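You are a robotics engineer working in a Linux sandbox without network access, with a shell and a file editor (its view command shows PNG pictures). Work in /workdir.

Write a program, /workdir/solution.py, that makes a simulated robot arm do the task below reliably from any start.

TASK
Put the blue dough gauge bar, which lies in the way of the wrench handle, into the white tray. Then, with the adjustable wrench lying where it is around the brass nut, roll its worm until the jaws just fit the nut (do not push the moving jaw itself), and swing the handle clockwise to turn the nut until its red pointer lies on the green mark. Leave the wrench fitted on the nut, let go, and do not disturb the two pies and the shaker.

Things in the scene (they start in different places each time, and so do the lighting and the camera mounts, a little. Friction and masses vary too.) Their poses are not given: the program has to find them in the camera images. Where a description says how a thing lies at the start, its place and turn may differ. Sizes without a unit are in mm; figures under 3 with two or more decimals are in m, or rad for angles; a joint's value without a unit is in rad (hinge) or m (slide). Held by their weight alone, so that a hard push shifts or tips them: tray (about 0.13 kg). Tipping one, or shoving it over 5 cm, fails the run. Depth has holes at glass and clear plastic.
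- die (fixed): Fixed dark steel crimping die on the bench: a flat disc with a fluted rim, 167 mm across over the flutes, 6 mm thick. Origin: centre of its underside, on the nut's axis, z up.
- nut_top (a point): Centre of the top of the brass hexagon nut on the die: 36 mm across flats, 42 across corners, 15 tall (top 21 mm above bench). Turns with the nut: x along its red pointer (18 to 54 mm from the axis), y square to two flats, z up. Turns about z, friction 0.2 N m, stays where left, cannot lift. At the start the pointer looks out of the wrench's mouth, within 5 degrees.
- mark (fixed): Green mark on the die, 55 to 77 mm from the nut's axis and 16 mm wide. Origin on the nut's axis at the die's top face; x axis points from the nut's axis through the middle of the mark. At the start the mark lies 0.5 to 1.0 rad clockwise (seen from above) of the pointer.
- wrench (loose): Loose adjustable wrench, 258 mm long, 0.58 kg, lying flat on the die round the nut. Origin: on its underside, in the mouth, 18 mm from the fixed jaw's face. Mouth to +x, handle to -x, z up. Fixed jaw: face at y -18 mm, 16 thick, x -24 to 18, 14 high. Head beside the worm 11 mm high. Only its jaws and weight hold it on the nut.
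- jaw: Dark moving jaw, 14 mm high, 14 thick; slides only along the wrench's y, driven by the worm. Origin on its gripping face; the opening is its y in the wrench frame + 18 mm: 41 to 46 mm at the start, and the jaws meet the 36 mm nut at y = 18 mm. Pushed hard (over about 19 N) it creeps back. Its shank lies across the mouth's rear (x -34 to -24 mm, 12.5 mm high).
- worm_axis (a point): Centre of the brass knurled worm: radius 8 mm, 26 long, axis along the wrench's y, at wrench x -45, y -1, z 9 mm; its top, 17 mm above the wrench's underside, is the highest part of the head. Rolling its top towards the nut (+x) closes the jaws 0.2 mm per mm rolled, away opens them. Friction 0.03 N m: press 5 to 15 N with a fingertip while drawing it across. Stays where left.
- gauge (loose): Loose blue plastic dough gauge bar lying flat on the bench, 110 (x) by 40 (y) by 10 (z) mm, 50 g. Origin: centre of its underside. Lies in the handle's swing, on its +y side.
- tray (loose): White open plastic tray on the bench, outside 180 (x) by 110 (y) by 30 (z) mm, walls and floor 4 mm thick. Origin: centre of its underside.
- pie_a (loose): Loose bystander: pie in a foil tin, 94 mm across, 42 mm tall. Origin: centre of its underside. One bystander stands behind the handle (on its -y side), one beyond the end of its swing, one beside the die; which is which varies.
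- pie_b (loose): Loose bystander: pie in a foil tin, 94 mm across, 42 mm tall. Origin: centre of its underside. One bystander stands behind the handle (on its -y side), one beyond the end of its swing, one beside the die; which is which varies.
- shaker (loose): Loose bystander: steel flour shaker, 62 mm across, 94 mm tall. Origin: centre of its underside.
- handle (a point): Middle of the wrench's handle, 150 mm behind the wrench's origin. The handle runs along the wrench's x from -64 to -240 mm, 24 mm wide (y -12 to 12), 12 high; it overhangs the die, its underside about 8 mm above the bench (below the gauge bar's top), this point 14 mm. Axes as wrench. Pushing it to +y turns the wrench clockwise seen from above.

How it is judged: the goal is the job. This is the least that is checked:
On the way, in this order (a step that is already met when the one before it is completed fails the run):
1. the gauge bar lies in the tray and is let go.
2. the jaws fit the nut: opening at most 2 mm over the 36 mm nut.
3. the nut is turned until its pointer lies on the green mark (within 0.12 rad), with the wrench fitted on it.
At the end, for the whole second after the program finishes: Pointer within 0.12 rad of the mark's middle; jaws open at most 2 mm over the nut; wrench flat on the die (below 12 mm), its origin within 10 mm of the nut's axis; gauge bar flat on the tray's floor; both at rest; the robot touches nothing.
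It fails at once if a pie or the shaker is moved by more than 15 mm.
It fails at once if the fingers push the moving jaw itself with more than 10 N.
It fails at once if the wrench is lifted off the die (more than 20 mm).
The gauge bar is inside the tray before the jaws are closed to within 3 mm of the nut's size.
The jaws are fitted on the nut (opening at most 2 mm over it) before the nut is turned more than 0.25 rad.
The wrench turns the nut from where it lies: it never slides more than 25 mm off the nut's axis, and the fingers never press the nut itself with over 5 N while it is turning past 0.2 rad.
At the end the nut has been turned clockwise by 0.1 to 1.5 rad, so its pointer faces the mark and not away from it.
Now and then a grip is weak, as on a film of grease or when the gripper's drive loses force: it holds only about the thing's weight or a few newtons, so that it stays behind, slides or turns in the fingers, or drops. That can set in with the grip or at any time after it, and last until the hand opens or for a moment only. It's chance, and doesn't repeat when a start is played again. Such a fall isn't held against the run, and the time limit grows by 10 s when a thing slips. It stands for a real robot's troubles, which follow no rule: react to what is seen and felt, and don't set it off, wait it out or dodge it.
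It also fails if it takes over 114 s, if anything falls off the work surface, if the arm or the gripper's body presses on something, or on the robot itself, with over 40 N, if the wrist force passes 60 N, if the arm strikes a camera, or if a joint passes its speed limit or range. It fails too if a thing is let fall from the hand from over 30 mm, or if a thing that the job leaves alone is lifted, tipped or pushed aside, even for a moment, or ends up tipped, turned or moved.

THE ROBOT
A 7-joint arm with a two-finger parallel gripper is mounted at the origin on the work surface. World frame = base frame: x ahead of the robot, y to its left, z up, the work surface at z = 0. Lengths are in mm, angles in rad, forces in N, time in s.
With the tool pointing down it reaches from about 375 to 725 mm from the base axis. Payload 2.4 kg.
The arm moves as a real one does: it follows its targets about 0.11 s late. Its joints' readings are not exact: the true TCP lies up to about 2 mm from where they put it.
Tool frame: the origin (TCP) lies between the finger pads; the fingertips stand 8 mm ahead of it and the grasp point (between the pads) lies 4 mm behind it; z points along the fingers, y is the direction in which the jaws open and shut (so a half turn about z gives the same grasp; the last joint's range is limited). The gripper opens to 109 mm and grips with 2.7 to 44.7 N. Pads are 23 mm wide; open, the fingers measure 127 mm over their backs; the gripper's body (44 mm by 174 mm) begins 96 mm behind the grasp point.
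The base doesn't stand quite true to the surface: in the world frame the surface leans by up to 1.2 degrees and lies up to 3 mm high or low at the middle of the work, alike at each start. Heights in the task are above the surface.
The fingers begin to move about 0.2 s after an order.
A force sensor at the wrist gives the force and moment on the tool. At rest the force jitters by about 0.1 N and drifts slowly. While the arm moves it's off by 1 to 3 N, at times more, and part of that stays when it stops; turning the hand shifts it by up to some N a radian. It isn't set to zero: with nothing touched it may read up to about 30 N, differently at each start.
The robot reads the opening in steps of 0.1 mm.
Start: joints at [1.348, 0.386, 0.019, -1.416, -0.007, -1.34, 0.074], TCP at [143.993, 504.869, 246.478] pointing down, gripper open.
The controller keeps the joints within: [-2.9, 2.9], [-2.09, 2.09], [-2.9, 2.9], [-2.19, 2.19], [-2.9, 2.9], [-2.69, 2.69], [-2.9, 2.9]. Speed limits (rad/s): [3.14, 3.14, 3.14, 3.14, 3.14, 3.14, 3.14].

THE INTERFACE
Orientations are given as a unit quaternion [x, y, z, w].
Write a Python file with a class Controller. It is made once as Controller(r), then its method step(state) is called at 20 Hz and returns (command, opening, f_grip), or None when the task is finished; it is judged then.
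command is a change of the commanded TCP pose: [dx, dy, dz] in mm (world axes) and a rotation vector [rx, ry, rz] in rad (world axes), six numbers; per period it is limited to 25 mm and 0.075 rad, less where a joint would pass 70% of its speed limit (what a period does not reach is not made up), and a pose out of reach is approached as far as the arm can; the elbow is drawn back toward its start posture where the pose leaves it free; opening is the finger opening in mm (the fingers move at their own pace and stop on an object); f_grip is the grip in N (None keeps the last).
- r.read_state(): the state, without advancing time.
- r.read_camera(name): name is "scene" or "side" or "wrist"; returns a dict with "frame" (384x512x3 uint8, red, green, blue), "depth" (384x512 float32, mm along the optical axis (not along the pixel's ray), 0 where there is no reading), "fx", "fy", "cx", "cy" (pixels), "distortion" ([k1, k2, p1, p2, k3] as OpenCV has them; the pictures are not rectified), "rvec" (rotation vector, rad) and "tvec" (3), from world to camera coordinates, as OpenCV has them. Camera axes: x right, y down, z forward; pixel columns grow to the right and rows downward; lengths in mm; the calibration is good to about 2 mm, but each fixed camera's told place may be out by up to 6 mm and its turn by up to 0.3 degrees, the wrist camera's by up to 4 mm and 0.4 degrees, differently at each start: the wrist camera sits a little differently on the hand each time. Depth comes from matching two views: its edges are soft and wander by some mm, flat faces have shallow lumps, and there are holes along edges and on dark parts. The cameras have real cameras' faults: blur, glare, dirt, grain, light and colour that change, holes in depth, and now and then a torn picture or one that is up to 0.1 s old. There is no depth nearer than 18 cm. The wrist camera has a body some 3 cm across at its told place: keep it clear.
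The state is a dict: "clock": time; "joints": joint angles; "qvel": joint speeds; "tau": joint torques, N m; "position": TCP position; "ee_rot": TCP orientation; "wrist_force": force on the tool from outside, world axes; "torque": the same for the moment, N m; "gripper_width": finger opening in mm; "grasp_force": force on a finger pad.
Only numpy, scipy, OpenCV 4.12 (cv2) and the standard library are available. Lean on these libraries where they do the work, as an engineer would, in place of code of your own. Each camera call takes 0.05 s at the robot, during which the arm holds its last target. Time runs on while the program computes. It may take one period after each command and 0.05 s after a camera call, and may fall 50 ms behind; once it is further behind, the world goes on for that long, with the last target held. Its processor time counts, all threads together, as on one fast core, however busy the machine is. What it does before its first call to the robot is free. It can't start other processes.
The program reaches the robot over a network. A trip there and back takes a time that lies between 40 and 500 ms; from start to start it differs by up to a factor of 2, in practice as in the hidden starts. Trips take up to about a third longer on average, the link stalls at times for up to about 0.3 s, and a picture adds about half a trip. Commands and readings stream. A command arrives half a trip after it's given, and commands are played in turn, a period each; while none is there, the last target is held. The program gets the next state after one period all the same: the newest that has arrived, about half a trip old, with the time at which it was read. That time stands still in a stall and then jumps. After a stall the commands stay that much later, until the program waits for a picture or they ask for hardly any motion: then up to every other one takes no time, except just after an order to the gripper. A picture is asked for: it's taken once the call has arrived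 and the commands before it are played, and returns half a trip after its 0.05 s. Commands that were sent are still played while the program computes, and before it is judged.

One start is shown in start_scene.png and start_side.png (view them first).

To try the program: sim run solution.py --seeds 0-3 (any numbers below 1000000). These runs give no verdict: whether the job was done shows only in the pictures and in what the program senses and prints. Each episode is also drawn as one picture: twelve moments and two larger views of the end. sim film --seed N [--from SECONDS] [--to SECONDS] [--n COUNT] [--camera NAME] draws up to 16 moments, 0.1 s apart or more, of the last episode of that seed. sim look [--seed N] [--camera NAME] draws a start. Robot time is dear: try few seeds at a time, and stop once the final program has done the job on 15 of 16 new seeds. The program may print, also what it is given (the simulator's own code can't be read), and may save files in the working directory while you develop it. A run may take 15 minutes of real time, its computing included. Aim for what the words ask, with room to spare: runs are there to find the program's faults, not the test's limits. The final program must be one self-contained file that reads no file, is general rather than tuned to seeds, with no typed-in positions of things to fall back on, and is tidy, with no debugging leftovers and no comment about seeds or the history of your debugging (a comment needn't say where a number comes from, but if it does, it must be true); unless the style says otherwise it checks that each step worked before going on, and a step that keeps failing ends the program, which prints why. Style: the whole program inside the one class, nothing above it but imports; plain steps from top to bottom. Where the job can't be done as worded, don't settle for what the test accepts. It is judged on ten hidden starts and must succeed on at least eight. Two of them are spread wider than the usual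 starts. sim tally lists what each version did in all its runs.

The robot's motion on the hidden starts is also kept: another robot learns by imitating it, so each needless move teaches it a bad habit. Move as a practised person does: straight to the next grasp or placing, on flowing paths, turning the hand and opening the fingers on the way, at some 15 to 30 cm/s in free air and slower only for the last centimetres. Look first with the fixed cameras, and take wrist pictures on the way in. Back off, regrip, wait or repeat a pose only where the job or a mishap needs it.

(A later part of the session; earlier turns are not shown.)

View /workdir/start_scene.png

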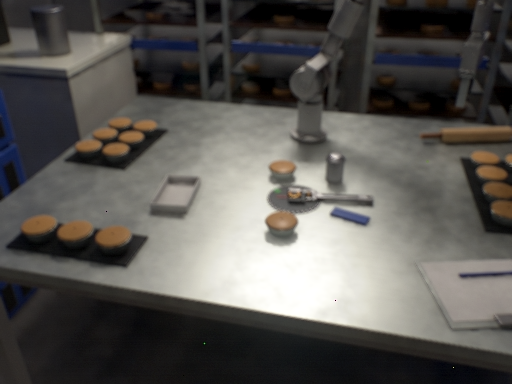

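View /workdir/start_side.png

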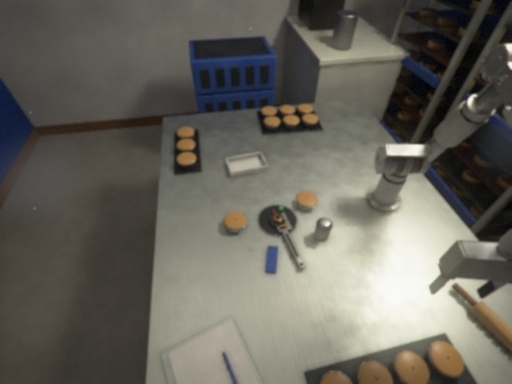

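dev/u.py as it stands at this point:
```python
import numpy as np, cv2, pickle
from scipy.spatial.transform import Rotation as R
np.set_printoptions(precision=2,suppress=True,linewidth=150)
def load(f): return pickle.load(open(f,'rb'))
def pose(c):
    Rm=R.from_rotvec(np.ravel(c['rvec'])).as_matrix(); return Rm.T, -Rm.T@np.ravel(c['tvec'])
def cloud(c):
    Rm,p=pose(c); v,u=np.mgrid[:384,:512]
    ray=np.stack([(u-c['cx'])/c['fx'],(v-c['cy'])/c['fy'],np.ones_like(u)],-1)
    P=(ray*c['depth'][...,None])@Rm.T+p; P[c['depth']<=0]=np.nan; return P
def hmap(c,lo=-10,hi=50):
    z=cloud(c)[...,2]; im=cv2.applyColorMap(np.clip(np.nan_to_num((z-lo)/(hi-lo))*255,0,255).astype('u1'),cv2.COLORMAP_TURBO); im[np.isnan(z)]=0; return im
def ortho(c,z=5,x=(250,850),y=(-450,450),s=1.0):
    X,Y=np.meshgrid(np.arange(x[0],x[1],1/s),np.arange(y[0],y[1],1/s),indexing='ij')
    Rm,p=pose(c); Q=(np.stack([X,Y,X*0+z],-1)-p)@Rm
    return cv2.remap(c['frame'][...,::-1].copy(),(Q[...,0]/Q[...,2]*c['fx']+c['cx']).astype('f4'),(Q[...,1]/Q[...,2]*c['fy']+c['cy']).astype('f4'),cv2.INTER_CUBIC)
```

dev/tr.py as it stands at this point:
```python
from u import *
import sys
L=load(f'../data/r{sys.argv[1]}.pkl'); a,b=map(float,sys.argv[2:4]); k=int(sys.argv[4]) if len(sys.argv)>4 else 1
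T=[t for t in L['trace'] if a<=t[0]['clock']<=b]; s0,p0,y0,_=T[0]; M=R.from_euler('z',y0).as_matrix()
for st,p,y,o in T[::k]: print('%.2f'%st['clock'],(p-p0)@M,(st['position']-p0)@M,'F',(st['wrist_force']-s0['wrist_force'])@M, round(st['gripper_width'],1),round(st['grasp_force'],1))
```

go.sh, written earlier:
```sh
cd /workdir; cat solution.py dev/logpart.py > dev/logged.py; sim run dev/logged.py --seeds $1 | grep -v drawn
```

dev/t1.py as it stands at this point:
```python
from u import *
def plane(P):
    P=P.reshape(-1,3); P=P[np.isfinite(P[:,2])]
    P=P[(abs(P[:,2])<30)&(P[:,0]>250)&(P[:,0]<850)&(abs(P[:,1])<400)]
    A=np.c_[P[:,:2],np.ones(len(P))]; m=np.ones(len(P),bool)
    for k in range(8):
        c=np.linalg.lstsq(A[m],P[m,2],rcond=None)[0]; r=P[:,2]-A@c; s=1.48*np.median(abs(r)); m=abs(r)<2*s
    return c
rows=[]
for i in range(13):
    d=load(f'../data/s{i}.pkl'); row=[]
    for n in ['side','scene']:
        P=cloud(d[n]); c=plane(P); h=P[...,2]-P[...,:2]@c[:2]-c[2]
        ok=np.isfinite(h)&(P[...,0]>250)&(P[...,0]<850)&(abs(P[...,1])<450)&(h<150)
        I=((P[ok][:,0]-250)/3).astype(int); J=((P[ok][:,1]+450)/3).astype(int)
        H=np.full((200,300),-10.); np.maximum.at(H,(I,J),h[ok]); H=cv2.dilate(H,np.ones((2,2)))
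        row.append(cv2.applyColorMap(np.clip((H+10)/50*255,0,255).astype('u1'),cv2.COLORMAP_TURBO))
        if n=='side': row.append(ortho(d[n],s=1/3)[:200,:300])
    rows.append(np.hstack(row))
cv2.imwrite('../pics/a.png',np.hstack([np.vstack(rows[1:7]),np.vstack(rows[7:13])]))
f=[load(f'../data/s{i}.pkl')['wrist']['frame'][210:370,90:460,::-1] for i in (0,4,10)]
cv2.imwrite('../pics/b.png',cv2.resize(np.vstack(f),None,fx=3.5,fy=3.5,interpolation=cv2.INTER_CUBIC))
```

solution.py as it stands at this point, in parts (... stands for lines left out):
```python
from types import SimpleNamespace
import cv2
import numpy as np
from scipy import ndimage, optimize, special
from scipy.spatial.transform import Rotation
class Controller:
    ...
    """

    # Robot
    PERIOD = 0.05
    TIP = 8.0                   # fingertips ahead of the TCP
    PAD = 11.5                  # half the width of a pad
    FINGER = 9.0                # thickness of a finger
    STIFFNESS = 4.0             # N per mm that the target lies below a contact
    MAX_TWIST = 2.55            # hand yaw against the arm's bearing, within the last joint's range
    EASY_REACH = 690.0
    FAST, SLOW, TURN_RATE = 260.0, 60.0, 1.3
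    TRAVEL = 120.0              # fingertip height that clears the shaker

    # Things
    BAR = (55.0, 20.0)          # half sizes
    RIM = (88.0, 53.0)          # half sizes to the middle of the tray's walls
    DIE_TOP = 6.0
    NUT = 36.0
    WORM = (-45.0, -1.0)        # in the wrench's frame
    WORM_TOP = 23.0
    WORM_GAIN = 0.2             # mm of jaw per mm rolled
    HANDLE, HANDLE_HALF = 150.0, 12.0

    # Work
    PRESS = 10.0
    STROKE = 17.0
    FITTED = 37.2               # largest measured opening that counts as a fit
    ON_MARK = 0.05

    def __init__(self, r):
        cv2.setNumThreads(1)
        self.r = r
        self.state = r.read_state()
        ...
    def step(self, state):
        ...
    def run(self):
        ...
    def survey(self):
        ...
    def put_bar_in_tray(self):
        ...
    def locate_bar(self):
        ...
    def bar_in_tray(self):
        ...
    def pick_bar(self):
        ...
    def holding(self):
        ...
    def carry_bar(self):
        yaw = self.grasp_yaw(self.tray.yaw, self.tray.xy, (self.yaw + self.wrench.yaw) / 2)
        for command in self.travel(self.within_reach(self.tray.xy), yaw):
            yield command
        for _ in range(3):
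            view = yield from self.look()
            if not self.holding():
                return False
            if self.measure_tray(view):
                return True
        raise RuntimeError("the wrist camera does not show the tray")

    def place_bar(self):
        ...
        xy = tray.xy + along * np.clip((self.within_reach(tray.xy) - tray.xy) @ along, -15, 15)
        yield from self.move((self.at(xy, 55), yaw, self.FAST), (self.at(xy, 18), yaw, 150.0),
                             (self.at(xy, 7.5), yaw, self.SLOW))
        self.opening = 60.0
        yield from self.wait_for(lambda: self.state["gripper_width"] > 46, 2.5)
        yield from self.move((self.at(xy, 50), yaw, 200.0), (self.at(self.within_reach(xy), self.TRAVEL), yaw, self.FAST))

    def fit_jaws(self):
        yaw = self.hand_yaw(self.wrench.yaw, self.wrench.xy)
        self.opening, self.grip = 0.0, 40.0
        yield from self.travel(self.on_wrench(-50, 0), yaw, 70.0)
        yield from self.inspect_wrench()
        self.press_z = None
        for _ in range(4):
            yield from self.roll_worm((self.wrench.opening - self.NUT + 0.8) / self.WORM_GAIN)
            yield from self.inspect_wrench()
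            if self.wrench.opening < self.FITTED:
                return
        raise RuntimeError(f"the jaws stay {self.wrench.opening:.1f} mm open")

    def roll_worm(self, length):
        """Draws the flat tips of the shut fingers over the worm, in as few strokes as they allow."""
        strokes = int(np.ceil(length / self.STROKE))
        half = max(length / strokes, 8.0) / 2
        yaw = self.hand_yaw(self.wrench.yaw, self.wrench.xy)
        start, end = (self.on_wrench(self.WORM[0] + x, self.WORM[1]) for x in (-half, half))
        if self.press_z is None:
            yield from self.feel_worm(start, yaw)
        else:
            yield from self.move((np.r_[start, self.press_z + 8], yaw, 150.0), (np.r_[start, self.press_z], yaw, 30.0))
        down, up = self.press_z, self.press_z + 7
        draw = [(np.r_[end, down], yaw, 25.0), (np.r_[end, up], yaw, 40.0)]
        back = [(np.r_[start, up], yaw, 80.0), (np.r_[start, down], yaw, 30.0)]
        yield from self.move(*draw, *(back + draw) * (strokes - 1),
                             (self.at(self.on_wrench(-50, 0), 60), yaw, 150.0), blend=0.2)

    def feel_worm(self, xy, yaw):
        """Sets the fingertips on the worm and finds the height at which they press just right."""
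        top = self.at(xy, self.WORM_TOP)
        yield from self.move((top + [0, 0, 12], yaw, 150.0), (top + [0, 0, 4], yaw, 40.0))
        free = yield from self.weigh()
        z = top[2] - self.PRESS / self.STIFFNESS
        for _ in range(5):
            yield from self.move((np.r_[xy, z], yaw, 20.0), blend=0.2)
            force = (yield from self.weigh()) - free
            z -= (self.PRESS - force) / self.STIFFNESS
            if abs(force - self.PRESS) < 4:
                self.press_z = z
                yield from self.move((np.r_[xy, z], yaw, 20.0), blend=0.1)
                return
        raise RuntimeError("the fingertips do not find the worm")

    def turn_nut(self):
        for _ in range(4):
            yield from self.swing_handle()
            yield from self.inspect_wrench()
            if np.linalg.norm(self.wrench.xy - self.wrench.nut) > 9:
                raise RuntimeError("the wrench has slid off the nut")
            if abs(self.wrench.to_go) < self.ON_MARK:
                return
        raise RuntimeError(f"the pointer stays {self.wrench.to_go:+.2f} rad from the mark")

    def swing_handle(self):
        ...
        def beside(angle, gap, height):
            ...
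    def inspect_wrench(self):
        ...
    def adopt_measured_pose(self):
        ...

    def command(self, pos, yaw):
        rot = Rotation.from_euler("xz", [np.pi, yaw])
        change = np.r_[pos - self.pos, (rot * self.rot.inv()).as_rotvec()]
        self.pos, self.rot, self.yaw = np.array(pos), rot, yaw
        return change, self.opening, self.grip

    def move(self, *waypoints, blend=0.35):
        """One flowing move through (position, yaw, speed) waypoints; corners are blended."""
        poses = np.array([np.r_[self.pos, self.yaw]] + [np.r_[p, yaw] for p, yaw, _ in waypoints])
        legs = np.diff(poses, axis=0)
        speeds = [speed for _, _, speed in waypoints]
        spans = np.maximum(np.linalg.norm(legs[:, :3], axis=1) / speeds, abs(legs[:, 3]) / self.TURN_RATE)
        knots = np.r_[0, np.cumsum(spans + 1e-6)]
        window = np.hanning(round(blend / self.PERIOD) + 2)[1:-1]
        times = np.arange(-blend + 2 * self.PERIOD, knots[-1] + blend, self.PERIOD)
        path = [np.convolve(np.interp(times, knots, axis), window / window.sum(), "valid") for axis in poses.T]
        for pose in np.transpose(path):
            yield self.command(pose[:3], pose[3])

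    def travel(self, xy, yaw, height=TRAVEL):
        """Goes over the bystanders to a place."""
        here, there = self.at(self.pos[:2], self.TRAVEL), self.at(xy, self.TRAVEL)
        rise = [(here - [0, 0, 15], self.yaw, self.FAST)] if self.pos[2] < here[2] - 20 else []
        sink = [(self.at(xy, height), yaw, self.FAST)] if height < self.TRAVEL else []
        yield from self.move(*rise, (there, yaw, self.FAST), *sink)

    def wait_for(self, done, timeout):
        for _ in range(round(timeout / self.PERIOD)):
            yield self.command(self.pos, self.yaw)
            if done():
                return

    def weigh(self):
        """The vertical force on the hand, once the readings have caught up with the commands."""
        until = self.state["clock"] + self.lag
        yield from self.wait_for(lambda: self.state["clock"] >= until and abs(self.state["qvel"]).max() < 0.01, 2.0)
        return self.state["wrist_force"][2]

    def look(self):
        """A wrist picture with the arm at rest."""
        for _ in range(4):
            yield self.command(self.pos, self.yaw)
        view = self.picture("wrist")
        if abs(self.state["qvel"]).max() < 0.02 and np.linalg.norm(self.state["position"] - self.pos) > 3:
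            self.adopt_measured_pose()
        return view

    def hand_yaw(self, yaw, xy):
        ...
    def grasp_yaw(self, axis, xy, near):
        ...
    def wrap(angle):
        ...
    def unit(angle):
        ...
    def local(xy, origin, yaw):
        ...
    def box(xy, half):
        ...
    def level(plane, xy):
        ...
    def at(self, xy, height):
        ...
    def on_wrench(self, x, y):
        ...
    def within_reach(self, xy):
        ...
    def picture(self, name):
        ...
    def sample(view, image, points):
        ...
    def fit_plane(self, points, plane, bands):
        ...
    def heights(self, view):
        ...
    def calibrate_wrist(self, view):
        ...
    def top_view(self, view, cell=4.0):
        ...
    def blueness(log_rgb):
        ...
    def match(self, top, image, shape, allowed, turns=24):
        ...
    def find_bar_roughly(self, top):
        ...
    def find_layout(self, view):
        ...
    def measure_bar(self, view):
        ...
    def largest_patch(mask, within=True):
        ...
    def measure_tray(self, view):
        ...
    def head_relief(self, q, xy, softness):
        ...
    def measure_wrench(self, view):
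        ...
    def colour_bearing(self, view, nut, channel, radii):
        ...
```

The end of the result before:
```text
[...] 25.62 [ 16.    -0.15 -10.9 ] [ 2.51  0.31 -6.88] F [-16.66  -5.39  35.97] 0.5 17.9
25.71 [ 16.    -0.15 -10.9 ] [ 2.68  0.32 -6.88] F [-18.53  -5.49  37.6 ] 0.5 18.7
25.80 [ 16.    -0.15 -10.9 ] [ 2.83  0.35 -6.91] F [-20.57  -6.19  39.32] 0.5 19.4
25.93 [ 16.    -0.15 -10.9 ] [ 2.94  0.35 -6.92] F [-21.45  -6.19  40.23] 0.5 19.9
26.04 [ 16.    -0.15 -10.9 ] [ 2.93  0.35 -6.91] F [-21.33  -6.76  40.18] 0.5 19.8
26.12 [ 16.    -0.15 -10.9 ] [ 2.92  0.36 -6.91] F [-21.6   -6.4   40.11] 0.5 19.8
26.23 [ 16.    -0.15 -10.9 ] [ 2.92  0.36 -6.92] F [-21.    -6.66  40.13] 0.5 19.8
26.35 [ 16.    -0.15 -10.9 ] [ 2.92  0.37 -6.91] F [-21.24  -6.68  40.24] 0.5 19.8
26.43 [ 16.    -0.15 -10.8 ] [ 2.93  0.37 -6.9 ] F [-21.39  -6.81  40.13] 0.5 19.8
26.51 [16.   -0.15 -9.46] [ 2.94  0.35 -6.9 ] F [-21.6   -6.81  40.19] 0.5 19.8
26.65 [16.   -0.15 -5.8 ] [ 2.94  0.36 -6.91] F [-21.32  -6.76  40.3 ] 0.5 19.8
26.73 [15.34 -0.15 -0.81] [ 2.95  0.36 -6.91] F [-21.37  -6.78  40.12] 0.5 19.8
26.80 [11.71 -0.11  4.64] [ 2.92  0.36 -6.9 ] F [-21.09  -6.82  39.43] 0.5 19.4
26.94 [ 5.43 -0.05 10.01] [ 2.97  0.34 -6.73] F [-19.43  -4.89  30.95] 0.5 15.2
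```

```bash
cd /workdir; python3 - <<'E'
s=open('solution.py').read()
a=s.index("    def fit_jaws(self):"); b=s.index("    def turn_nut(self):")
s=s[:a]+'''    def fit_jaws(self):
        yaw = self.hand_yaw(self.wrench.yaw, self.wrench.xy)
        self.opening, self.grip = 0.0, 40.0
        yield from self.travel(self.on_wrench(-55, 0), yaw, 65.0)
        yield from self.inspect_wrench()
        for _ in range(5):
            yield from self.roll_worm()
            yield from self.inspect_wrench()
            if self.wrench.opening < self.FITTED:
                return
        raise RuntimeError(f"the jaws stay {self.wrench.opening:.1f} mm open")

    def roll_worm(self):
        """Draws the flat tips of the shut fingers over the worm, as far as the gap calls for."""
        w = self.wrench
        ahead = self.unit(w.yaw)
        yaw = self.hand_yaw(w.yaw, w.xy)
        # The first stroke slides the wrench forward until the jaw's shank meets the nut.
        slide = max(0.0, (w.nut - w.xy) @ ahead + self.SHANK_GAP)
        worm = self.on_wrench(self.WORM[0] + slide, self.WORM[1])
        length = (w.opening - self.NUT) / self.WORM_GAIN + slide + 1.5
        strokes = int(np.ceil(length / self.STROKE))
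        start = worm - ahead * length / strokes / 2
        end = worm + ahead * (length / strokes / 2 + self.DRAG)

        free = self.state["wrist_force"]
        down = (yield from self.touch_worm(start, yaw, free)) - self.PRESS_DEPTH
        up = down + 7
        draw = [(np.r_[start, down], yaw, 20.0), (np.r_[end - 2 * ahead, down], yaw, 25.0),
                (np.r_[end, down], yaw, 8.0), (np.r_[end, up], yaw, 40.0)]
        back = [(np.r_[start, up], yaw, 80.0)]
        yield from self.move(*draw, *(back + draw) * (strokes - 1), blend=0.2,
                             until=lambda: (free - self.state["wrist_force"])[:2] @ ahead > self.STALL)
        yield from self.move((np.r_[self.pos[:2], up + 5], yaw, 80.0),
                             (self.at(self.on_wrench(-55, 0), 52), yaw, 150.0), blend=0.25)

    def touch_worm(self, xy, yaw, free):
        """Lowers the fingertips onto the worm; returns the TCP's z at the touch."""
        def touching():
            return self.state["grasp_force"] > 1.5 or self.state["wrist_force"][2] - free[2] > 6

        top = self.at(xy, self.WORM_TOP)
        creep = 2.0 / self.lag
        yield from self.move((top + [0, 0, 12], yaw, 150.0), (top + [0, 0, 2], yaw, 40.0),
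                             (top - [0, 0, 9], yaw, creep), until=touching)
        if not touching():
            raise RuntimeError("the fingertips do not find the worm")
        return self.state["position"][2]

'''+s[b:]
s=s.replace('''    STIFFNESS = 4.0             # N per mm that the target lies below a contact
''','')
s=s.replace('''    PRESS = 10.0
    STROKE = 17.0
    FITTED = 37.2 ''','''    PRESS_DEPTH = 1.6           # target below the touch: presses with about 11 N
    DRAG = 3.0                  # the fingertips trail their target by this while rolling
    STROKE = 18.0               # longest roll that stays on the flat of the fingertips
    STALL = 10.0                # drag on the fingertips that means the jaws have met the nut
    FITTED = 37.0 ''')
s=s.replace('''    WORM_GAIN =''','''    SHANK_GAP = 3.0             # from the jaw's shank to the corner of a centred nut
    WORM_GAIN =''')
s=s.replace('''    def move(self, *waypoints, blend=0.35):
        """One flowing move through (position, yaw, speed) waypoints; corners are blended."""''','''    def move(self, *waypoints, blend=0.35, until=lambda: False):
        """One flowing move through (position, yaw, speed) waypoints, cut short when `until` holds."""''')
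s=s.replace('''            yield self.command(pose[:3], pose[3])

    def travel(self, xy, yaw, height=TRAVEL):''','''            pace = pose - np.r_[self.pos, self.yaw]
            yield self.command(pose[:3], pose[3])
            if until():
                while np.linalg.norm(pace[:3]) > 2:
                    pace *= 0.6
                    yield self.command(self.pos + pace[:3], self.yaw + pace[3])
                return

    def travel(self, xy, yaw, height=TRAVEL, until=lambda: False):''')
s=s.replace("(there, yaw, self.FAST), *sink)","(there, yaw, self.FAST), *sink, until=until)")
a=s.index("    def weigh(self):"); b=s.index("    def look(self):")
s=s[:a]+s[b:]
s=s.replace('''        for command in self.travel(self.within_reach(self.tray.xy), yaw):
            yield command
''','''        yield from self.travel(self.within_reach(self.tray.xy), yaw, until=lambda: not self.holding())
        if not self.holding():
            return False
''')
open('solution.py','w').write(s)
s=open('dev/logpart.py').read()
s=s[:s.index("    def weigh")]+'''    def touch_worm(s,*a):
        o=yield from Base.touch_worm(s,*a); s.say('touch h',o-s.at(s.pos[:2],0)[2],'cmd',s.pos[2]-o,'true',o-8-(s.pos[:2]-[550,0])@[.016,.009]); return o
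'''
open('dev/logpart.py','w').write(s)
E
cd dev; python3 -c "
from u import *
for i in range(6): d=load(f'../data/s{i}.pkl'); print(d['st']['position'],d['st']['joints'])
L=load('../data/r46910987.pkl')
for st,p,y,o in L['trace'][:14]: print(st['clock'],st['position'],p)
"; cd ..; bash dev/go.sh 0-2
```

```text
[143.16 505.82 246.24] [ 1.35  0.39  0.02 -1.42 -0.   -1.34  0.08]
[143.16 505.82 246.23] [ 1.35  0.39  0.02 -1.42 -0.   -1.34  0.08]
[143.16 505.83 246.24] [ 1.35  0.39  0.02 -1.42 -0.   -1.34  0.08]
[143.16 505.83 246.24] [ 1.35  0.39  0.02 -1.42 -0.   -1.34  0.08]
[143.15 505.84 246.24] [ 1.35  0.39  0.02 -1.42 -0.   -1.34  0.08]
[143.18 505.83 246.24] [ 1.35  0.39  0.02 -1.42 -0.   -1.34  0.08]
0.0 [143.16 505.82 246.23] [143.44 505.49 246.19]
0.975 [143.16 505.87 246.29] [144.71 503.86 245.8 ]
0.975 [143.16 505.87 246.29] [147.66 500.09 244.88]
1.0167 [143.16 505.84 246.28] [152.57 493.8  243.34]
1.1417 [143.17 505.86 246.3 ] [159.17 485.37 241.29]
1.175 [143.17 505.85 246.28] [166.74 475.68 238.93]
1.225 [143.16 505.86 246.28] [174.61 465.63 236.47]
1.2833 [143.52 505.6  246.37] [182.47 455.57 234.02]
1.325 [144.19 505.35 246.59] [190.34 445.51 231.57]
1.3417 [144.58 505.04 246.65] [198.2  435.46 229.11]
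1.3917 [146.1  502.61 246.24] [206.07 425.4  226.66]
1.4667 [149.92 494.99 244.02] [213.93 415.34 224.21]
1.5417 [160.69 482.3  241.09] [221.79 405.29 221.76]
1.5917 [168.43 472.82 238.91] [229.66 395.23 219.3 ]
seed 0: ran (32.41 s, 0.67 s of it while the program computed)
  peaks (forces smoothed over 0.04 s; joint_speed as a share of its limit): {'wrist_N': 14.53, 'joint_speed': 0.52}
  printed:
    1.3 cal True [2.8, -1.4, 0.7] lag 0.65
    4.9 bar {'xy': [600.8, 123.7], 'z': 14.639, 'yaw': 0.985, 'height': 9.933, 'tilt': 0.005}
    9.8 tray True {'xy': [566.9, -236.8], 'yaw': 0.015} [2.9, 7.2] w 39.56
    13.3 bar {'xy': [567.9, -237.5], 'z': 14.653, 'yaw': 0.023, 'height': 13.943, 'tilt': 0.004}
    15.8 wrench True {'xy': [523.3, -18.9], 'yaw': -1.483, 'opening': 46.538, 'nut': [524.5, -17.6], 'pointer': 4.79, 'to_go': -0.685}
    18.6 touch h 21.104 cmd -2.476 true 23.42
    26.1 wrench True {'xy': [525.3, -20.9], 'yaw': -1.503, 'opening': 36.179, 'nut': [524.9, -17.7], 'pointer': 4.785, 'to_go': -0.688}
    30.7 wrench True {'xy': [523.6, -20.4], 'yaw': -2.19, 'opening': 35.877, 'nut': [525.1, -17.8], 'pointer': 4.118, 'to_go': -0.018}
    Done: jaws 35.9 mm, pointer -0.018 rad from the mark.
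    log 66888093
seed 1: ran (27.06 s, 0.64 s of it while the program computed)
  peaks (forces smoothed over 0.04 s; joint_speed as a share of its limit): {'wrist_N': 16.75, 'joint_speed': 0.43}
  printed:
    0.8 cal True [2.6, 2.6, -0.2] lag 0.4
    3.9 bar {'xy': [543.2, 154.0], 'z': 13.83, 'yaw': 1.395, 'height': 9.722, 'tilt': 0.001}
    8.5 tray True {'xy': [620.8, -232.6], 'yaw': 0.06} [0.8, 7.4] w 39.56
    11.5 bar {'xy': [623.1, -233.9], 'z': 15.373, 'yaw': 0.067, 'height': 13.729, 'tilt': 0.001}
    13.7 wrench True {'xy': [548.3, -23.5], 'yaw': -1.017, 'opening': 42.878, 'nut': [550.3, -22.7], 'pointer': 5.275, 'to_go': -0.795}
    15.7 touch h 20.986 cmd -1.894 true 23.417
    21.0 wrench True {'xy': [552.0, -25.6], 'yaw': -1.005, 'opening': 36.291, 'nut': [550.4, -22.9], 'pointer': 5.28, 'to_go': -0.8}
    25.5 wrench True {'xy': [549.3, -25.9], 'yaw': -1.806, 'opening': 36.265, 'nut': [550.2, -22.9], 'pointer': 4.51, 'to_go': -0.025}
    Done: jaws 36.3 mm, pointer -0.025 rad from the mark.
    log 46910987
seed 2: ran (32.02 s, 0.62 s of it while the program computed)
  peaks (forces smoothed over 0.04 s; joint_speed as a share of its limit): {'wrist_N': 14.68, 'joint_speed': 0.42}
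  printed:
    1.3 cal True [3.7, -0.7, -1.0] lag 0.65
    4.7 bar {'xy': [606.4, 216.0], 'z': 15.554, 'yaw': 1.115, 'height': 9.696, 'tilt': 0.006}
    10.2 tray True {'xy': [572.1, -283.0], 'yaw': -0.049} [-7.9, 1.0] w 39.56
    13.8 bar {'xy': [573.6, -284.8], 'z': 14.285, 'yaw': 3.093, 'height': 13.754, 'tilt': 0.003}
    16.8 wrench True {'xy': [527.4, 58.1], 'yaw': -1.486, 'opening': 42.517, 'nut': [528.9, 58.8], 'pointer': 4.84, 'to_go': -0.955}
    19.8 touch h 20.859 cmd -2.669 true 23.507
    25.3 wrench True {'xy': [529.5, 55.5], 'yaw': -1.5, 'opening': 36.87, 'nut': [529.4, 59.2], 'pointer': 4.83, 'to_go': -0.947}
    30.4 wrench True {'xy': [527.1, 58.1], 'yaw': -2.449, 'opening': 36.847, 'nut': [529.5, 59.8], 'pointer': 3.892, 'to_go': -0.007}
    Done: jaws 36.8 mm, pointer -0.007 rad from the mark.
    log 55377982
3 run
```

View /workdir/pics/film_26_2.png

```bash
cd /workdir; ls -t pics | head -3; cd dev; python3 tr.py 55377982 18.5 30 2;  python3 tr.py 55377982 5 7.5 2; python3 tr.py 55377982 10.5 13 2
```

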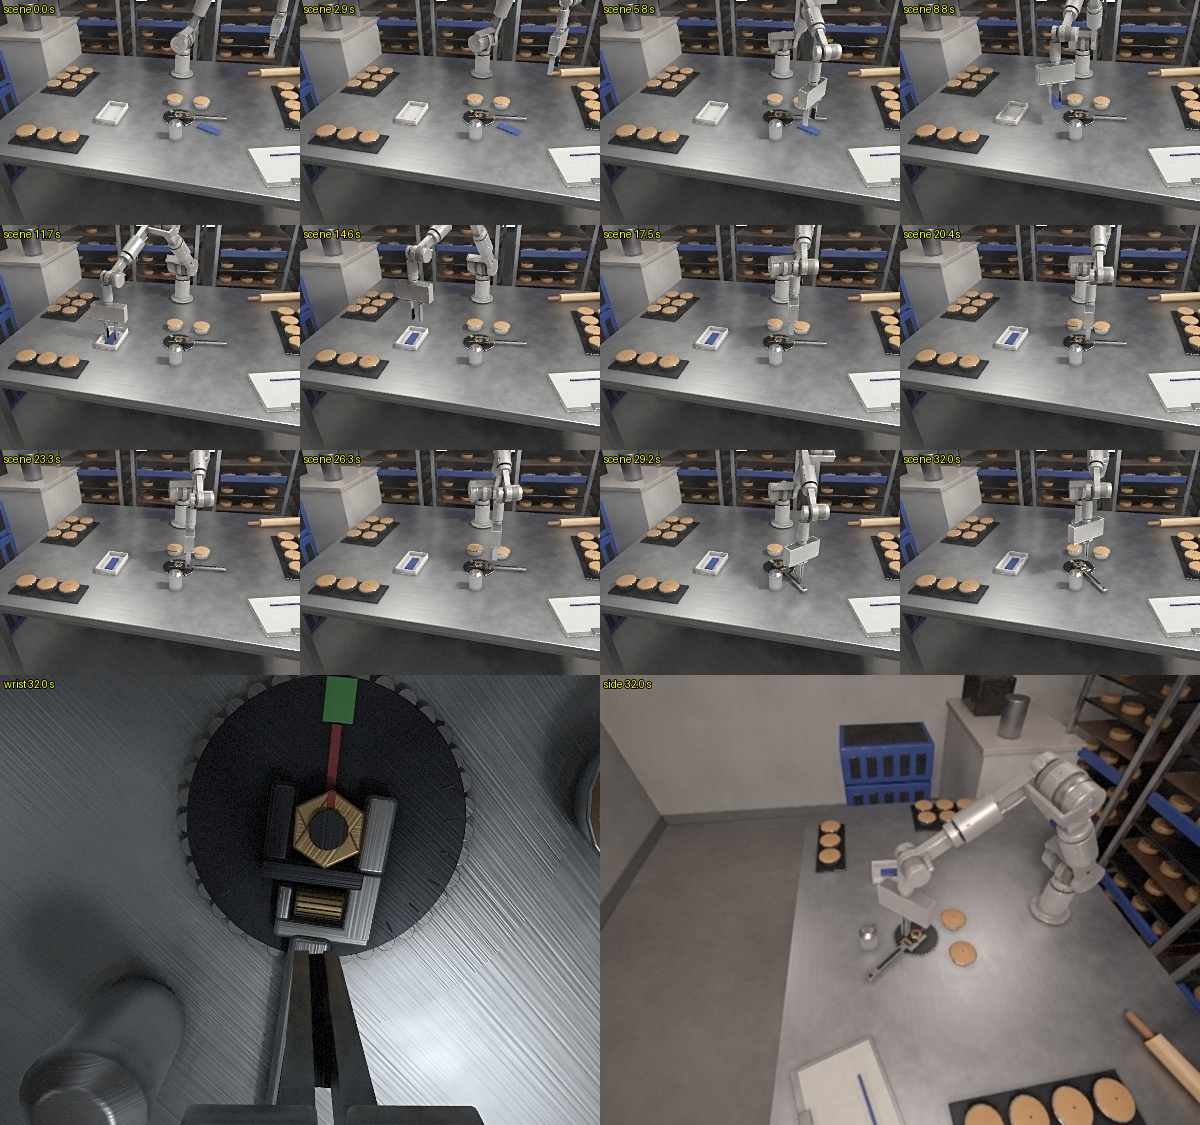

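```text
film_26_2.png
film_26_1.png
film_26_0.png
18.63 [0. 0. 0.] [0.76 0.29 0.94] F [0. 0. 0.] 0.5 0.0
18.74 [ 0.    0.   -0.31] [1.04 0.2  0.38] F [-0.11 -0.02  0.23] 0.5 0.0
18.83 [ 0.    0.   -0.62] [1.13 0.36 0.45] F [0.22 0.04 0.32] 0.5 0.0
18.93 [ 0.    0.   -0.92] [1.13 0.51 0.56] F [ 0.23 -0.12  0.35] 0.5 0.0
18.97 [ 0.    0.   -1.23] [1.12 0.56 0.58] F [-0.17  0.    0.13] 0.5 0.0
18.97 [ 0.    0.   -1.54] [1.12 0.56 0.58] F [-0.17  0.    0.13] 0.5 0.0
19.23 [ 0.    0.   -1.85] [1.06 0.7  0.22] F [-0.01 -0.2   0.3 ] 0.5 0.0
19.32 [ 0.    0.   -2.15] [ 1.05  0.72 -0.02] F [-0.15 -0.44  0.28] 0.5 0.0
19.32 [ 0.    0.   -2.46] [ 1.05  0.72 -0.02] F [-0.15 -0.44  0.28] 0.5 0.0
19.41 [ 0.    0.   -2.77] [ 1.04  0.71 -0.26] F [ 0.08 -0.24 -0.03] 0.5 0.0
19.58 [ 0.    0.   -3.08] [ 1.02  0.75 -0.6 ] F [-0.21 -0.4   1.45] 0.5 0.6
19.70 [ 0.    0.   -3.38] [ 1.03  0.75 -0.68] F [-0.03 -0.32  2.76] 0.5 1.4
19.80 [ 0.16 -0.   -2.88] [ 1.03  0.73 -0.75] F [-0.22 -0.5   4.7 ] 0.5 2.2
19.92 [ 1.8   0.   -2.33] [ 1.03  0.74 -0.82] F [-0.27 -0.65  6.61] 0.5 3.2
20.02 [ 4.29  0.   -2.32] [ 1.03  0.75 -0.88] F [-0.44 -0.93  8.26] 0.5 4.0
20.12 [ 6.79  0.   -2.32] [ 1.04  0.77 -0.9 ] F [-0.33 -1.24  9.18] 0.5 4.6
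20.19 [ 9.29 -0.   -2.32] [ 1.03  0.78 -0.93] F [-0.54 -1.5  10.17] 0.5 5.1
20.29 [11.74  0.   -2.32] [ 1.03  0.79 -0.97] F [-0.37 -2.16 11.65] 0.5 5.8
20.37 [13.46 -0.   -2.32] [ 1.03  0.79 -0.96] F [-0.56 -2.33 11.48] 0.5 5.7
20.47 [14.33 -0.   -2.32] [ 1.06  0.79 -0.88] F [-1.05 -1.64  8.69] 0.5 4.4
20.63 [15.   -0.   -1.65] [ 1.99  0.97 -0.84] F [-3.16 -0.81  7.66] 0.5 3.7
20.73 [15.18 -0.    1.46] [ 4.05  1.42 -0.86] F [-4.03 -1.04  7.54] 0.5 3.9
20.83 [12.85  0.    4.3 ] [ 5.34  1.39 -0.86] F [-4.23 -1.04  7.77] 0.5 3.9
20.90 [ 5.68 -0.    4.67] [ 6.81  1.38 -0.86] F [-3.76 -1.26  8.1 ] 0.5 3.9
21.00 [ 0.5  -0.    3.96] [ 9.    1.34 -0.87] F [-4.27 -0.73  7.96] 0.5 3.8
21.12 [ 0.   -0.    2.09] [10.86  1.31 -0.88] F [-3.92 -0.94  7.82] 0.5 3.8
21.23 [ 0.   -0.    0.09] [11.65  1.3  -0.79] F [-4.37 -0.94  4.52] 0.5 2.3
21.33 [ 0.23 -0.   -1.72] [15.2   0.93  0.17] F [-0.38 -0.53  0.52] 0.5 0.0
21.34 [ 1.99 -0.   -2.32] [15.51  0.79  0.33] F [ 0.07 -0.31 -0.04] 0.5 0.0
21.41 [ 4.49 -0.   -2.32] [17.68 -0.07  1.85] F [ 0.46 -0.16 -0.01] 0.5 0.0
21.51 [ 6.99 -0.   -2.32] [15.4  -0.71  3.45] F [0.61 0.08 0.12] 0.5 0.0
21.73 [ 9.49 -0.   -2.32] [-0.49  0.51  3.99] F [-0.44 -0.08  0.06] 0.5 0.0
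21.83 [11.93  0.   -2.32] [-0.24  1.73  3.12] F [ 0.75  0.18 -0.06] 0.5 0.0
21.85 [13.55 -0.   -2.32] [-0.34  1.89  2.82] F [ 0.76 -0.06  0.22] 0.5 0.0
21.95 [14.4  -0.   -2.32] [-0.8   2.12  0.72] F [ 0.11 -0.02  0.02] 0.5 0.0
22.07 [15.03 -0.   -1.49] [ 0.56  1.73 -0.69] F [-2.2  -0.55  4.31] 0.5 1.9
22.17 [15.15 -0.    1.77] [ 1.49  1.78 -0.83] F [-4.11 -1.17  9.15] 0.5 4.4
22.33 [12.45  0.    4.42] [ 5.59  1.69 -0.97] F [-4.36 -0.84 13.29] 0.5 6.5
22.43 [ 5.11 -0.    4.65] [ 7.89  1.66 -1.01] F [-4.13 -1.51 13.96] 0.5 7.0
22.52 [ 0.41 -0.    3.82] [ 9.87  1.64 -1.02] F [-4.13 -1.21 13.97] 0.5 7.0
22.58 [ 0.   -0.    1.93] [10.9   1.62 -1.01] F [-3.83 -1.19 14.14] 0.5 7.0
22.68 [ 0.   -0.   -0.07] [11.7   1.63 -1.  ] F [-4.47 -1.28 12.99] 0.5 6.4
22.77 [ 0.33  0.   -1.81] [11.97  1.7  -0.82] F [-3.76 -1.02  6.92] 0.5 3.4
22.93 [ 2.2   0.   -2.32] [16.22  0.18  1.29] F [ 0.32 -0.17 -0.04] 0.5 0.0
23.04 [ 4.7  -0.   -2.32] [12.35 -0.79  2.67] F [ 0.08 -0.64 -0.36] 0.5 0.0
23.14 [ 7.2  -0.   -2.32] [ 4.65 -0.54  3.09] F [ 0.46 -0.29  0.85] 0.5 0.0
23.23 [ 9.7   0.   -2.32] [ 0.18 -0.02  2.96] F [-0.37  0.01  0.1 ] 0.5 0.0
23.33 [12.11 -0.   -2.32] [0.19 1.43 2.69] F [0.12 0.1  0.59] 0.5 0.0
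23.43 [13.63 -0.   -2.32] [-0.38  2.22  1.26] F [ 0.08 -0.08  0.24] 0.5 0.0
23.52 [14.46 -0.   -2.32] [ 0.8   1.83 -0.39] F [ 0.09 -0.5   0.28] 0.5 0.0
23.62 [15.07 -0.   -1.32] [ 1.32  1.82 -0.75] F [-3.86 -0.83  6.04] 0.5 2.9
23.72 [15.18 -0.    2.05] [ 2.99  2.04 -0.83] F [-4.26 -1.17  9.3 ] 0.5 4.4
23.82 [15.18 -0.    4.47] [ 5.32  2.4  -0.89] F [-4.2  -1.01 11.31] 0.5 5.4
23.92 [15.18 -0.    5.02] [ 7.7   2.81 -0.94] F [-4.25 -1.32 13.17] 0.5 6.4
24.02 [13.38  0.08  9.42] [ 9.7   3.12 -0.97] F [-4.43 -0.79 13.62] 0.5 6.8
24.12 [ 5.63  0.44 18.82] [10.9   3.3  -0.96] F [-4.74 -0.16 13.66] 0.5 6.6
24.22 [-3.23  0.85 27.47] [11.45  3.39 -0.89] F [-4.74 -0.08 10.04] 0.5 4.9
24.32 [-6.25  0.99 30.39] [13.6   1.9  -0.45] F [ 0.72 -0.17 -0.07] 0.5 0.1
24.43 [-6.36  1.   30.49] [17.2  -0.93  1.68] F [ 0.32 -0.43  0.06] 0.5 0.0
24.53 [-6.36  1.   30.49] [18.75  0.21  3.27] F [1.03 0.45 0.21] 0.5 0.0
24.63 [-6.81  0.87 30.44] [18.1  -0.79  6.43] F [ 0.7  -0.3  -0.73] 0.5 0.0
25.52 [-13.49  -0.99  29.64] [-5.51  1.65 30.62] F [ 0.12 -0.17  0.26] 0.5 0.0
25.65 [-31.7   -6.05  27.46] [-5.31  1.68 30.61] F [ 0.07 -0.38  0.03] 0.5 0.0
25.77 [-56.13 -12.85  24.55] [-5.27  1.74 30.71] F [ 0.27 -0.36  0.07] 0.5 0.0
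25.88 [-80.03 -19.51  21.22] [-5.25  1.73 30.73] F [ 0.42 -0.27  0.24] 0.5 0.0
25.96 [-96.73 -24.16  15.28] [-5.26  1.74 30.76] F [ 0.17 -0.16  0.19] 0.5 0.0
26.07 [-102.31  -25.71    5.3 ] [-5.65  1.79 30.85] F [ 0.49 -0.38  0.18] 0.5 0.0
26.18 [-102.65  -25.43   -5.45] [-6.86  2.04 30.83] F [ 2.05  0.4  -0.12] 0.5 0.0
26.28 [-102.62  -23.5   -11.63] [-23.93  -2.74  28.78] F [-0.17 -1.06 -0.72] 0.5 0.0
26.37 [-102.59  -19.86  -12.92] [-47.23  -8.4   26.62] F [-0.65 -0.44 -0.6 ] 0.5 0.0
26.37 [-102.75  -14.6   -12.86] [-47.23  -8.4   26.62] F [-0.65 -0.44 -0.6 ] 0.5 0.0
26.45 [-103.2    -7.05  -12.75] [-69.39 -14.03  25.01] F [-0.29 -0.46 -0.15] 0.5 0.0
26.55 [-103.5     1.82  -12.63] [-89.93 -19.28  21.39] F [-0.36 -0.35  0.1 ] 0.5 0.0
26.78 [-103.31   10.8   -12.51] [-102.35  -24.25   -1.57] F [ 0.61 -0.16  0.57] 0.5 0.0
26.88 [-102.59   19.76  -12.4 ] [-102.28  -23.32   -8.86] F [ 0.44  0.27 -0.04] 0.5 0.0
26.96 [-101.34   28.66  -12.29] [-101.33  -23.49  -12.15] F [ 0.29 -0.92 -0.57] 0.5 0.0
27.05 [-99.56  37.47 -12.18] [-101.42  -18.87  -12.96] F [-0.02 -0.33 -0.14] 0.5 0.0
27.12 [-97.27  46.16 -12.08] [-101.98  -15.01  -12.89] F [-0.05 -2.23  0.32] 0.5 0.7
27.22 [-94.46  54.7  -11.99] [-102.64   -7.95  -12.87] F [-0.16 -1.8   0.6 ] 0.5 1.1
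27.33 [-91.14  63.06 -11.9 ] [-103.03    2.39  -12.73] F [-0.66 -2.82  1.74] 0.5 1.1
27.46 [-87.33  71.2  -11.83] [-102.75   13.49  -12.57] F [ 0.01 -2.81  1.2 ] 0.5 1.1
27.56 [-83.05  79.1  -11.76] [-101.91   22.31  -12.46] F [ 0.57 -2.81  1.84] 0.5 1.1
27.68 [-78.31  86.74 -11.69] [-100.26   32.61  -12.32] F [ 0.39 -2.18  2.16] 0.5 1.1
27.73 [-73.14  94.09 -11.64] [-99.35  36.99 -12.26] F [-0.59 -2.27  2.63] 0.5 1.1
27.80 [-67.73 100.97 -11.59] [-97.72  43.51 -12.2 ] F [ 0.67 -1.94  2.09] 0.5 1.1
27.89 [-63.01 106.45 -11.55] [-95.34  51.35 -12.1 ] F [-0.2  -2.51  2.91] 0.5 1.1
27.95 [-59.62 110.08 -11.53] [-93.62  56.3  -12.04] F [-0.81 -2.34  2.22] 0.5 1.1
28.05 [-57.47 112.3  -11.52] [-90.26  64.59 -11.94] F [ 0.51 -3.07  2.07] 0.5 1.1
28.23 [-56.61 113.17 -11.52] [-82.91  79.18 -11.88] F [-0.33 -1.64  2.47] 0.5 1.1
28.27 [-56.52 113.26 -11.52] [-81.41  81.73 -11.86] F [-0.84 -2.04  2.41] 0.5 1.1
28.37 [-56.93 112.98 -11.19] [-76.57  89.16 -11.81] F [-0.27 -1.92  2.95] 0.5 1.1
28.57 [-58.7  111.74  -8.41] [-64.29 104.03 -11.7 ] F [-0.83 -1.5   0.57] 0.5 0.9
28.68 [-60.62 110.24   1.3 ] [-59.78 108.54 -11.65] F [-0.48 -1.37  0.76] 0.5 0.9
28.78 [-58.42 107.48  16.77] [-56.58 111.54 -11.63] F [-0.58 -2.04  0.66] 0.5 0.9
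28.88 [-47.47  98.76  30.  ] [-55.4  113.12 -11.6 ] F [-0.82 -2.22  0.1 ] 0.5 0.8
28.90 [-29.62  84.6   39.2 ] [-55.35 113.25 -11.6 ] F [-0.66 -2.36  0.29] 0.5 0.8
28.95 [-10.4   69.37  47.49] [-55.31 113.41 -11.73] F [-0.64 -2.57  1.36] 0.5 1.0
29.05 [ 6.19 56.22 54.64] [-55.62 113.75 -12.09] F [-0.54 -1.54  1.28] 0.5 0.7
29.27 [14.74 49.44 58.33] [-57.87 113.66  -4.41] F [ 0.49  0.13 -0.21] 0.5 0.0
29.37 [16.27 48.23 58.99] [-58.42 110.43   8.76] F [0.15 0.8  0.27] 0.5 0.0
29.41 [16.27 48.23 58.99] [-57.35 109.1   15.57] F [-0.81  0.68  0.21] 0.5 0.0
29.48 [16.27 48.23 58.99] [-51.8  104.34  25.35] F [-0.68  1.66  0.58] 0.5 0.0
5.01 [0. 0. 0.] [ 3.71 -2.63 26.44] F [0. 0. 0.] 108.9 0.0
5.11 [ -2.58   2.46 -24.41] [ 3.83 -2.52 26.39] F [ 0.21  0.16 -0.1 ] 108.9 0.0
5.21 [ -4.19   4.   -45.45] [ 3.22 -3.08 26.37] F [-0.1   0.21  0.2 ] 108.9 0.0
5.31 [ -4.61   4.4  -61.82] [ 2.79 -3.54 26.38] F [0.43 0.39 0.01] 108.9 0.0
5.42 [ -4.62   4.41 -74.35] [ 3.23 -4.75 24.2 ] F [0.59 0.67 1.21] 108.9 0.0
5.52 [ -4.62   4.41 -82.22] [ 1.76 -3.38 11.53] F [-0.2   0.92  0.38] 100.9 0.0
5.55 [ -4.62   4.41 -85.76] [ 0.77 -2.46  6.57] F [-0.03  0.89 -0.64] 96.5 0.0
5.65 [ -4.62   4.41 -86.64] [-1.12 -1.91 -9.34] F [ 0.93  0.06 -0.09] 82.1 0.0
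5.81 [ -4.62   4.41 -86.67] [ -4.45   1.3  -43.05] F [ 0.27  0.2  -0.98] 63.7 0.0
5.88 [ -4.62   4.41 -86.67] [ -4.92   1.85 -54.71] F [-0.39 -0.24  0.01] 62.4 0.0
5.93 [ -4.62   4.41 -86.67] [ -5.25   1.96 -63.4 ] F [-0.89  0.28 -0.7 ] 62.1 0.0
6.03 [ -4.62   4.41 -86.67] [ -5.53   2.27 -75.08] F [0.37 0.93 0.37] 62.0 0.0
6.16 [ -4.62   4.41 -86.67] [ -5.32   2.83 -83.26] F [ 0.33  0.3  -0.11] 62.0 0.0
6.28 [ -4.62   4.41 -86.67] [ -4.82   3.27 -85.74] F [-0.05  0.06 -0.08] 62.0 0.0
6.38 [ -4.62   4.41 -86.67] [ -4.52   3.53 -86.16] F [0.26 0.13 0.05] 62.0 0.0
6.51 [ -4.62   4.41 -86.67] [ -4.72   3.58 -86.57] F [0.05 0.29 0.24] 59.6 0.0
6.60 [ -4.62   4.41 -86.67] [ -5.     3.51 -86.82] F [-0.33  0.37 -0.05] 48.4 0.0
6.70 [ -4.62   4.41 -86.2 ] [ -5.18   3.59 -86.99] F [0.17 0.32 1.5 ] 39.6 25.0
6.77 [ -4.62   4.41 -79.22] [ -5.19   3.6  -87.02] F [0.38 0.52 2.47] 39.6 25.0
6.87 [ -4.62   4.41 -60.2 ] [ -5.19   3.59 -87.01] F [0.3  0.68 4.46] 39.6 25.0
6.99 [ -4.62   4.41 -34.67] [ -5.18   3.6  -87.05] F [0.37 1.01 5.61] 39.6 25.0
7.10 [-5.32  4.15 -9.41] [ -5.18   3.6  -87.05] F [0.45 1.08 5.28] 39.6 25.0
7.20 [-12.57   1.38   8.98] [ -5.19   3.58 -87.03] F [0.29 0.7  5.39] 39.6 25.0
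7.30 [-30.88  -5.6   15.77] [ -5.17   3.58 -86.97] F [ 0.18  0.31 -0.56] 39.6 25.0
7.40 [-54.78 -14.72  16.69] [ -7.22   5.23 -82.32] F [-0.16  0.6  -1.96] 39.6 25.0
7.50 [-79.07 -23.98  17.21] [ -8.11   5.63 -65.02] F [ 0.11 -0.08 -1.25] 39.6 25.0
10.54 [0. 0. 0.] [ 6.99 -1.14 50.62] F [0. 0. 0.] 39.6 25.0
10.62 [ -1.61   0.14 -20.57] [ 6.94 -1.33 50.62] F [0.15 0.14 0.21] 39.6 25.0
10.72 [ -1.95   0.16 -36.6 ] [ 6.9  -1.47 50.61] F [0.22 0.37 0.03] 39.6 25.0
10.84 [ -1.96   0.17 -49.19] [ 7.56 -1.81 49.68] F [ 0.09 -0.34  0.69] 39.6 25.0
10.94 [ -1.96   0.17 -57.25] [ 6.81 -1.91 43.1 ] F [-0.02 -0.19  1.45] 39.6 25.0
11.04 [ -1.96   0.17 -61.11] [ 4.79 -2.01 26.48] F [0.22 0.3  1.3 ] 39.6 25.0
11.09 [ -1.96   0.17 -62.21] [ 3.32 -1.98 15.24] F [-0.77  0.15  0.69] 39.6 25.0
11.17 [ -1.96   0.17 -62.27] [ 1.25 -1.61 -1.91] F [-0.64  0.48  0.09] 39.6 25.0
11.28 [ -1.96   0.17 -62.27] [ -0.66  -1.08 -22.96] F [-0.31  0.69  0.5 ] 39.6 25.0
11.38 [ -1.96   0.17 -62.27] [ -0.91  -0.75 -38.28] F [-0.08 -0.73 -0.21] 39.6 25.0
11.55 [ -1.96   0.17 -62.27] [ -0.77  -0.9  -55.8 ] F [0.14 0.14 0.18] 39.6 25.0
11.63 [ -1.96   0.17 -62.27] [ -0.86  -0.89 -59.53] F [-0.14  0.26 -0.32] 39.6 25.0
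11.73 [ -1.96   0.17 -62.27] [ -0.87  -0.91 -61.27] F [ 0.13 -0.07  0.14] 39.6 25.0
11.86 [ -1.96   0.17 -62.27] [ -1.01  -0.85 -62.08] F [ 0.23 -0.11  0.44] 39.6 25.0
11.96 [ -1.96   0.17 -62.27] [ -1.17  -0.81 -62.62] F [0.06 0.06 1.03] 43.6 0.0
12.06 [ -1.96   0.17 -60.28] [ -1.3   -0.79 -62.99] F [ 0.05 -0.12  0.62] 56.0 0.0
12.12 [ -1.96   0.17 -50.28] [ -1.4   -0.7  -63.29] F [0.28 0.1  0.67] 58.8 0.0
12.22 [ -1.96   0.17 -31.79] [ -1.6   -0.61 -63.79] F [ 0.35 -0.05  0.91] 59.8 0.0
12.33 [-1.96  0.17 -9.14] [ -1.53  -0.63 -63.5 ] F [0.29 0.04 0.64] 60.0 0.0
12.43 [-1.96  0.17 15.84] [ -1.36  -0.7  -62.95] F [-0.07 -0.19  0.99] 60.0 0.0
12.52 [-1.96  0.17 37.62] [ -1.25  -0.71 -62.61] F [ 0.13 -0.16  0.64] 60.0 0.0
12.62 [-1.96  0.17 48.42] [ -1.08  -0.78 -62.04] F [ 0.34 -0.07  0.58] 60.0 0.0
12.72 [-1.96  0.17 50.23] [ -2.34  -0.22 -58.65] F [ 0.34 -0.11  0.31] 60.0 0.0
12.84 [-1.96  0.17 50.23] [ -3.77   0.33 -42.7 ] F [0.49 1.35 0.31] 60.0 0.0
12.93 [-1.96  0.17 50.23] [ -1.92  -0.47 -23.93] F [ 0.59 -0.3   0.37] 60.0 0.0
```

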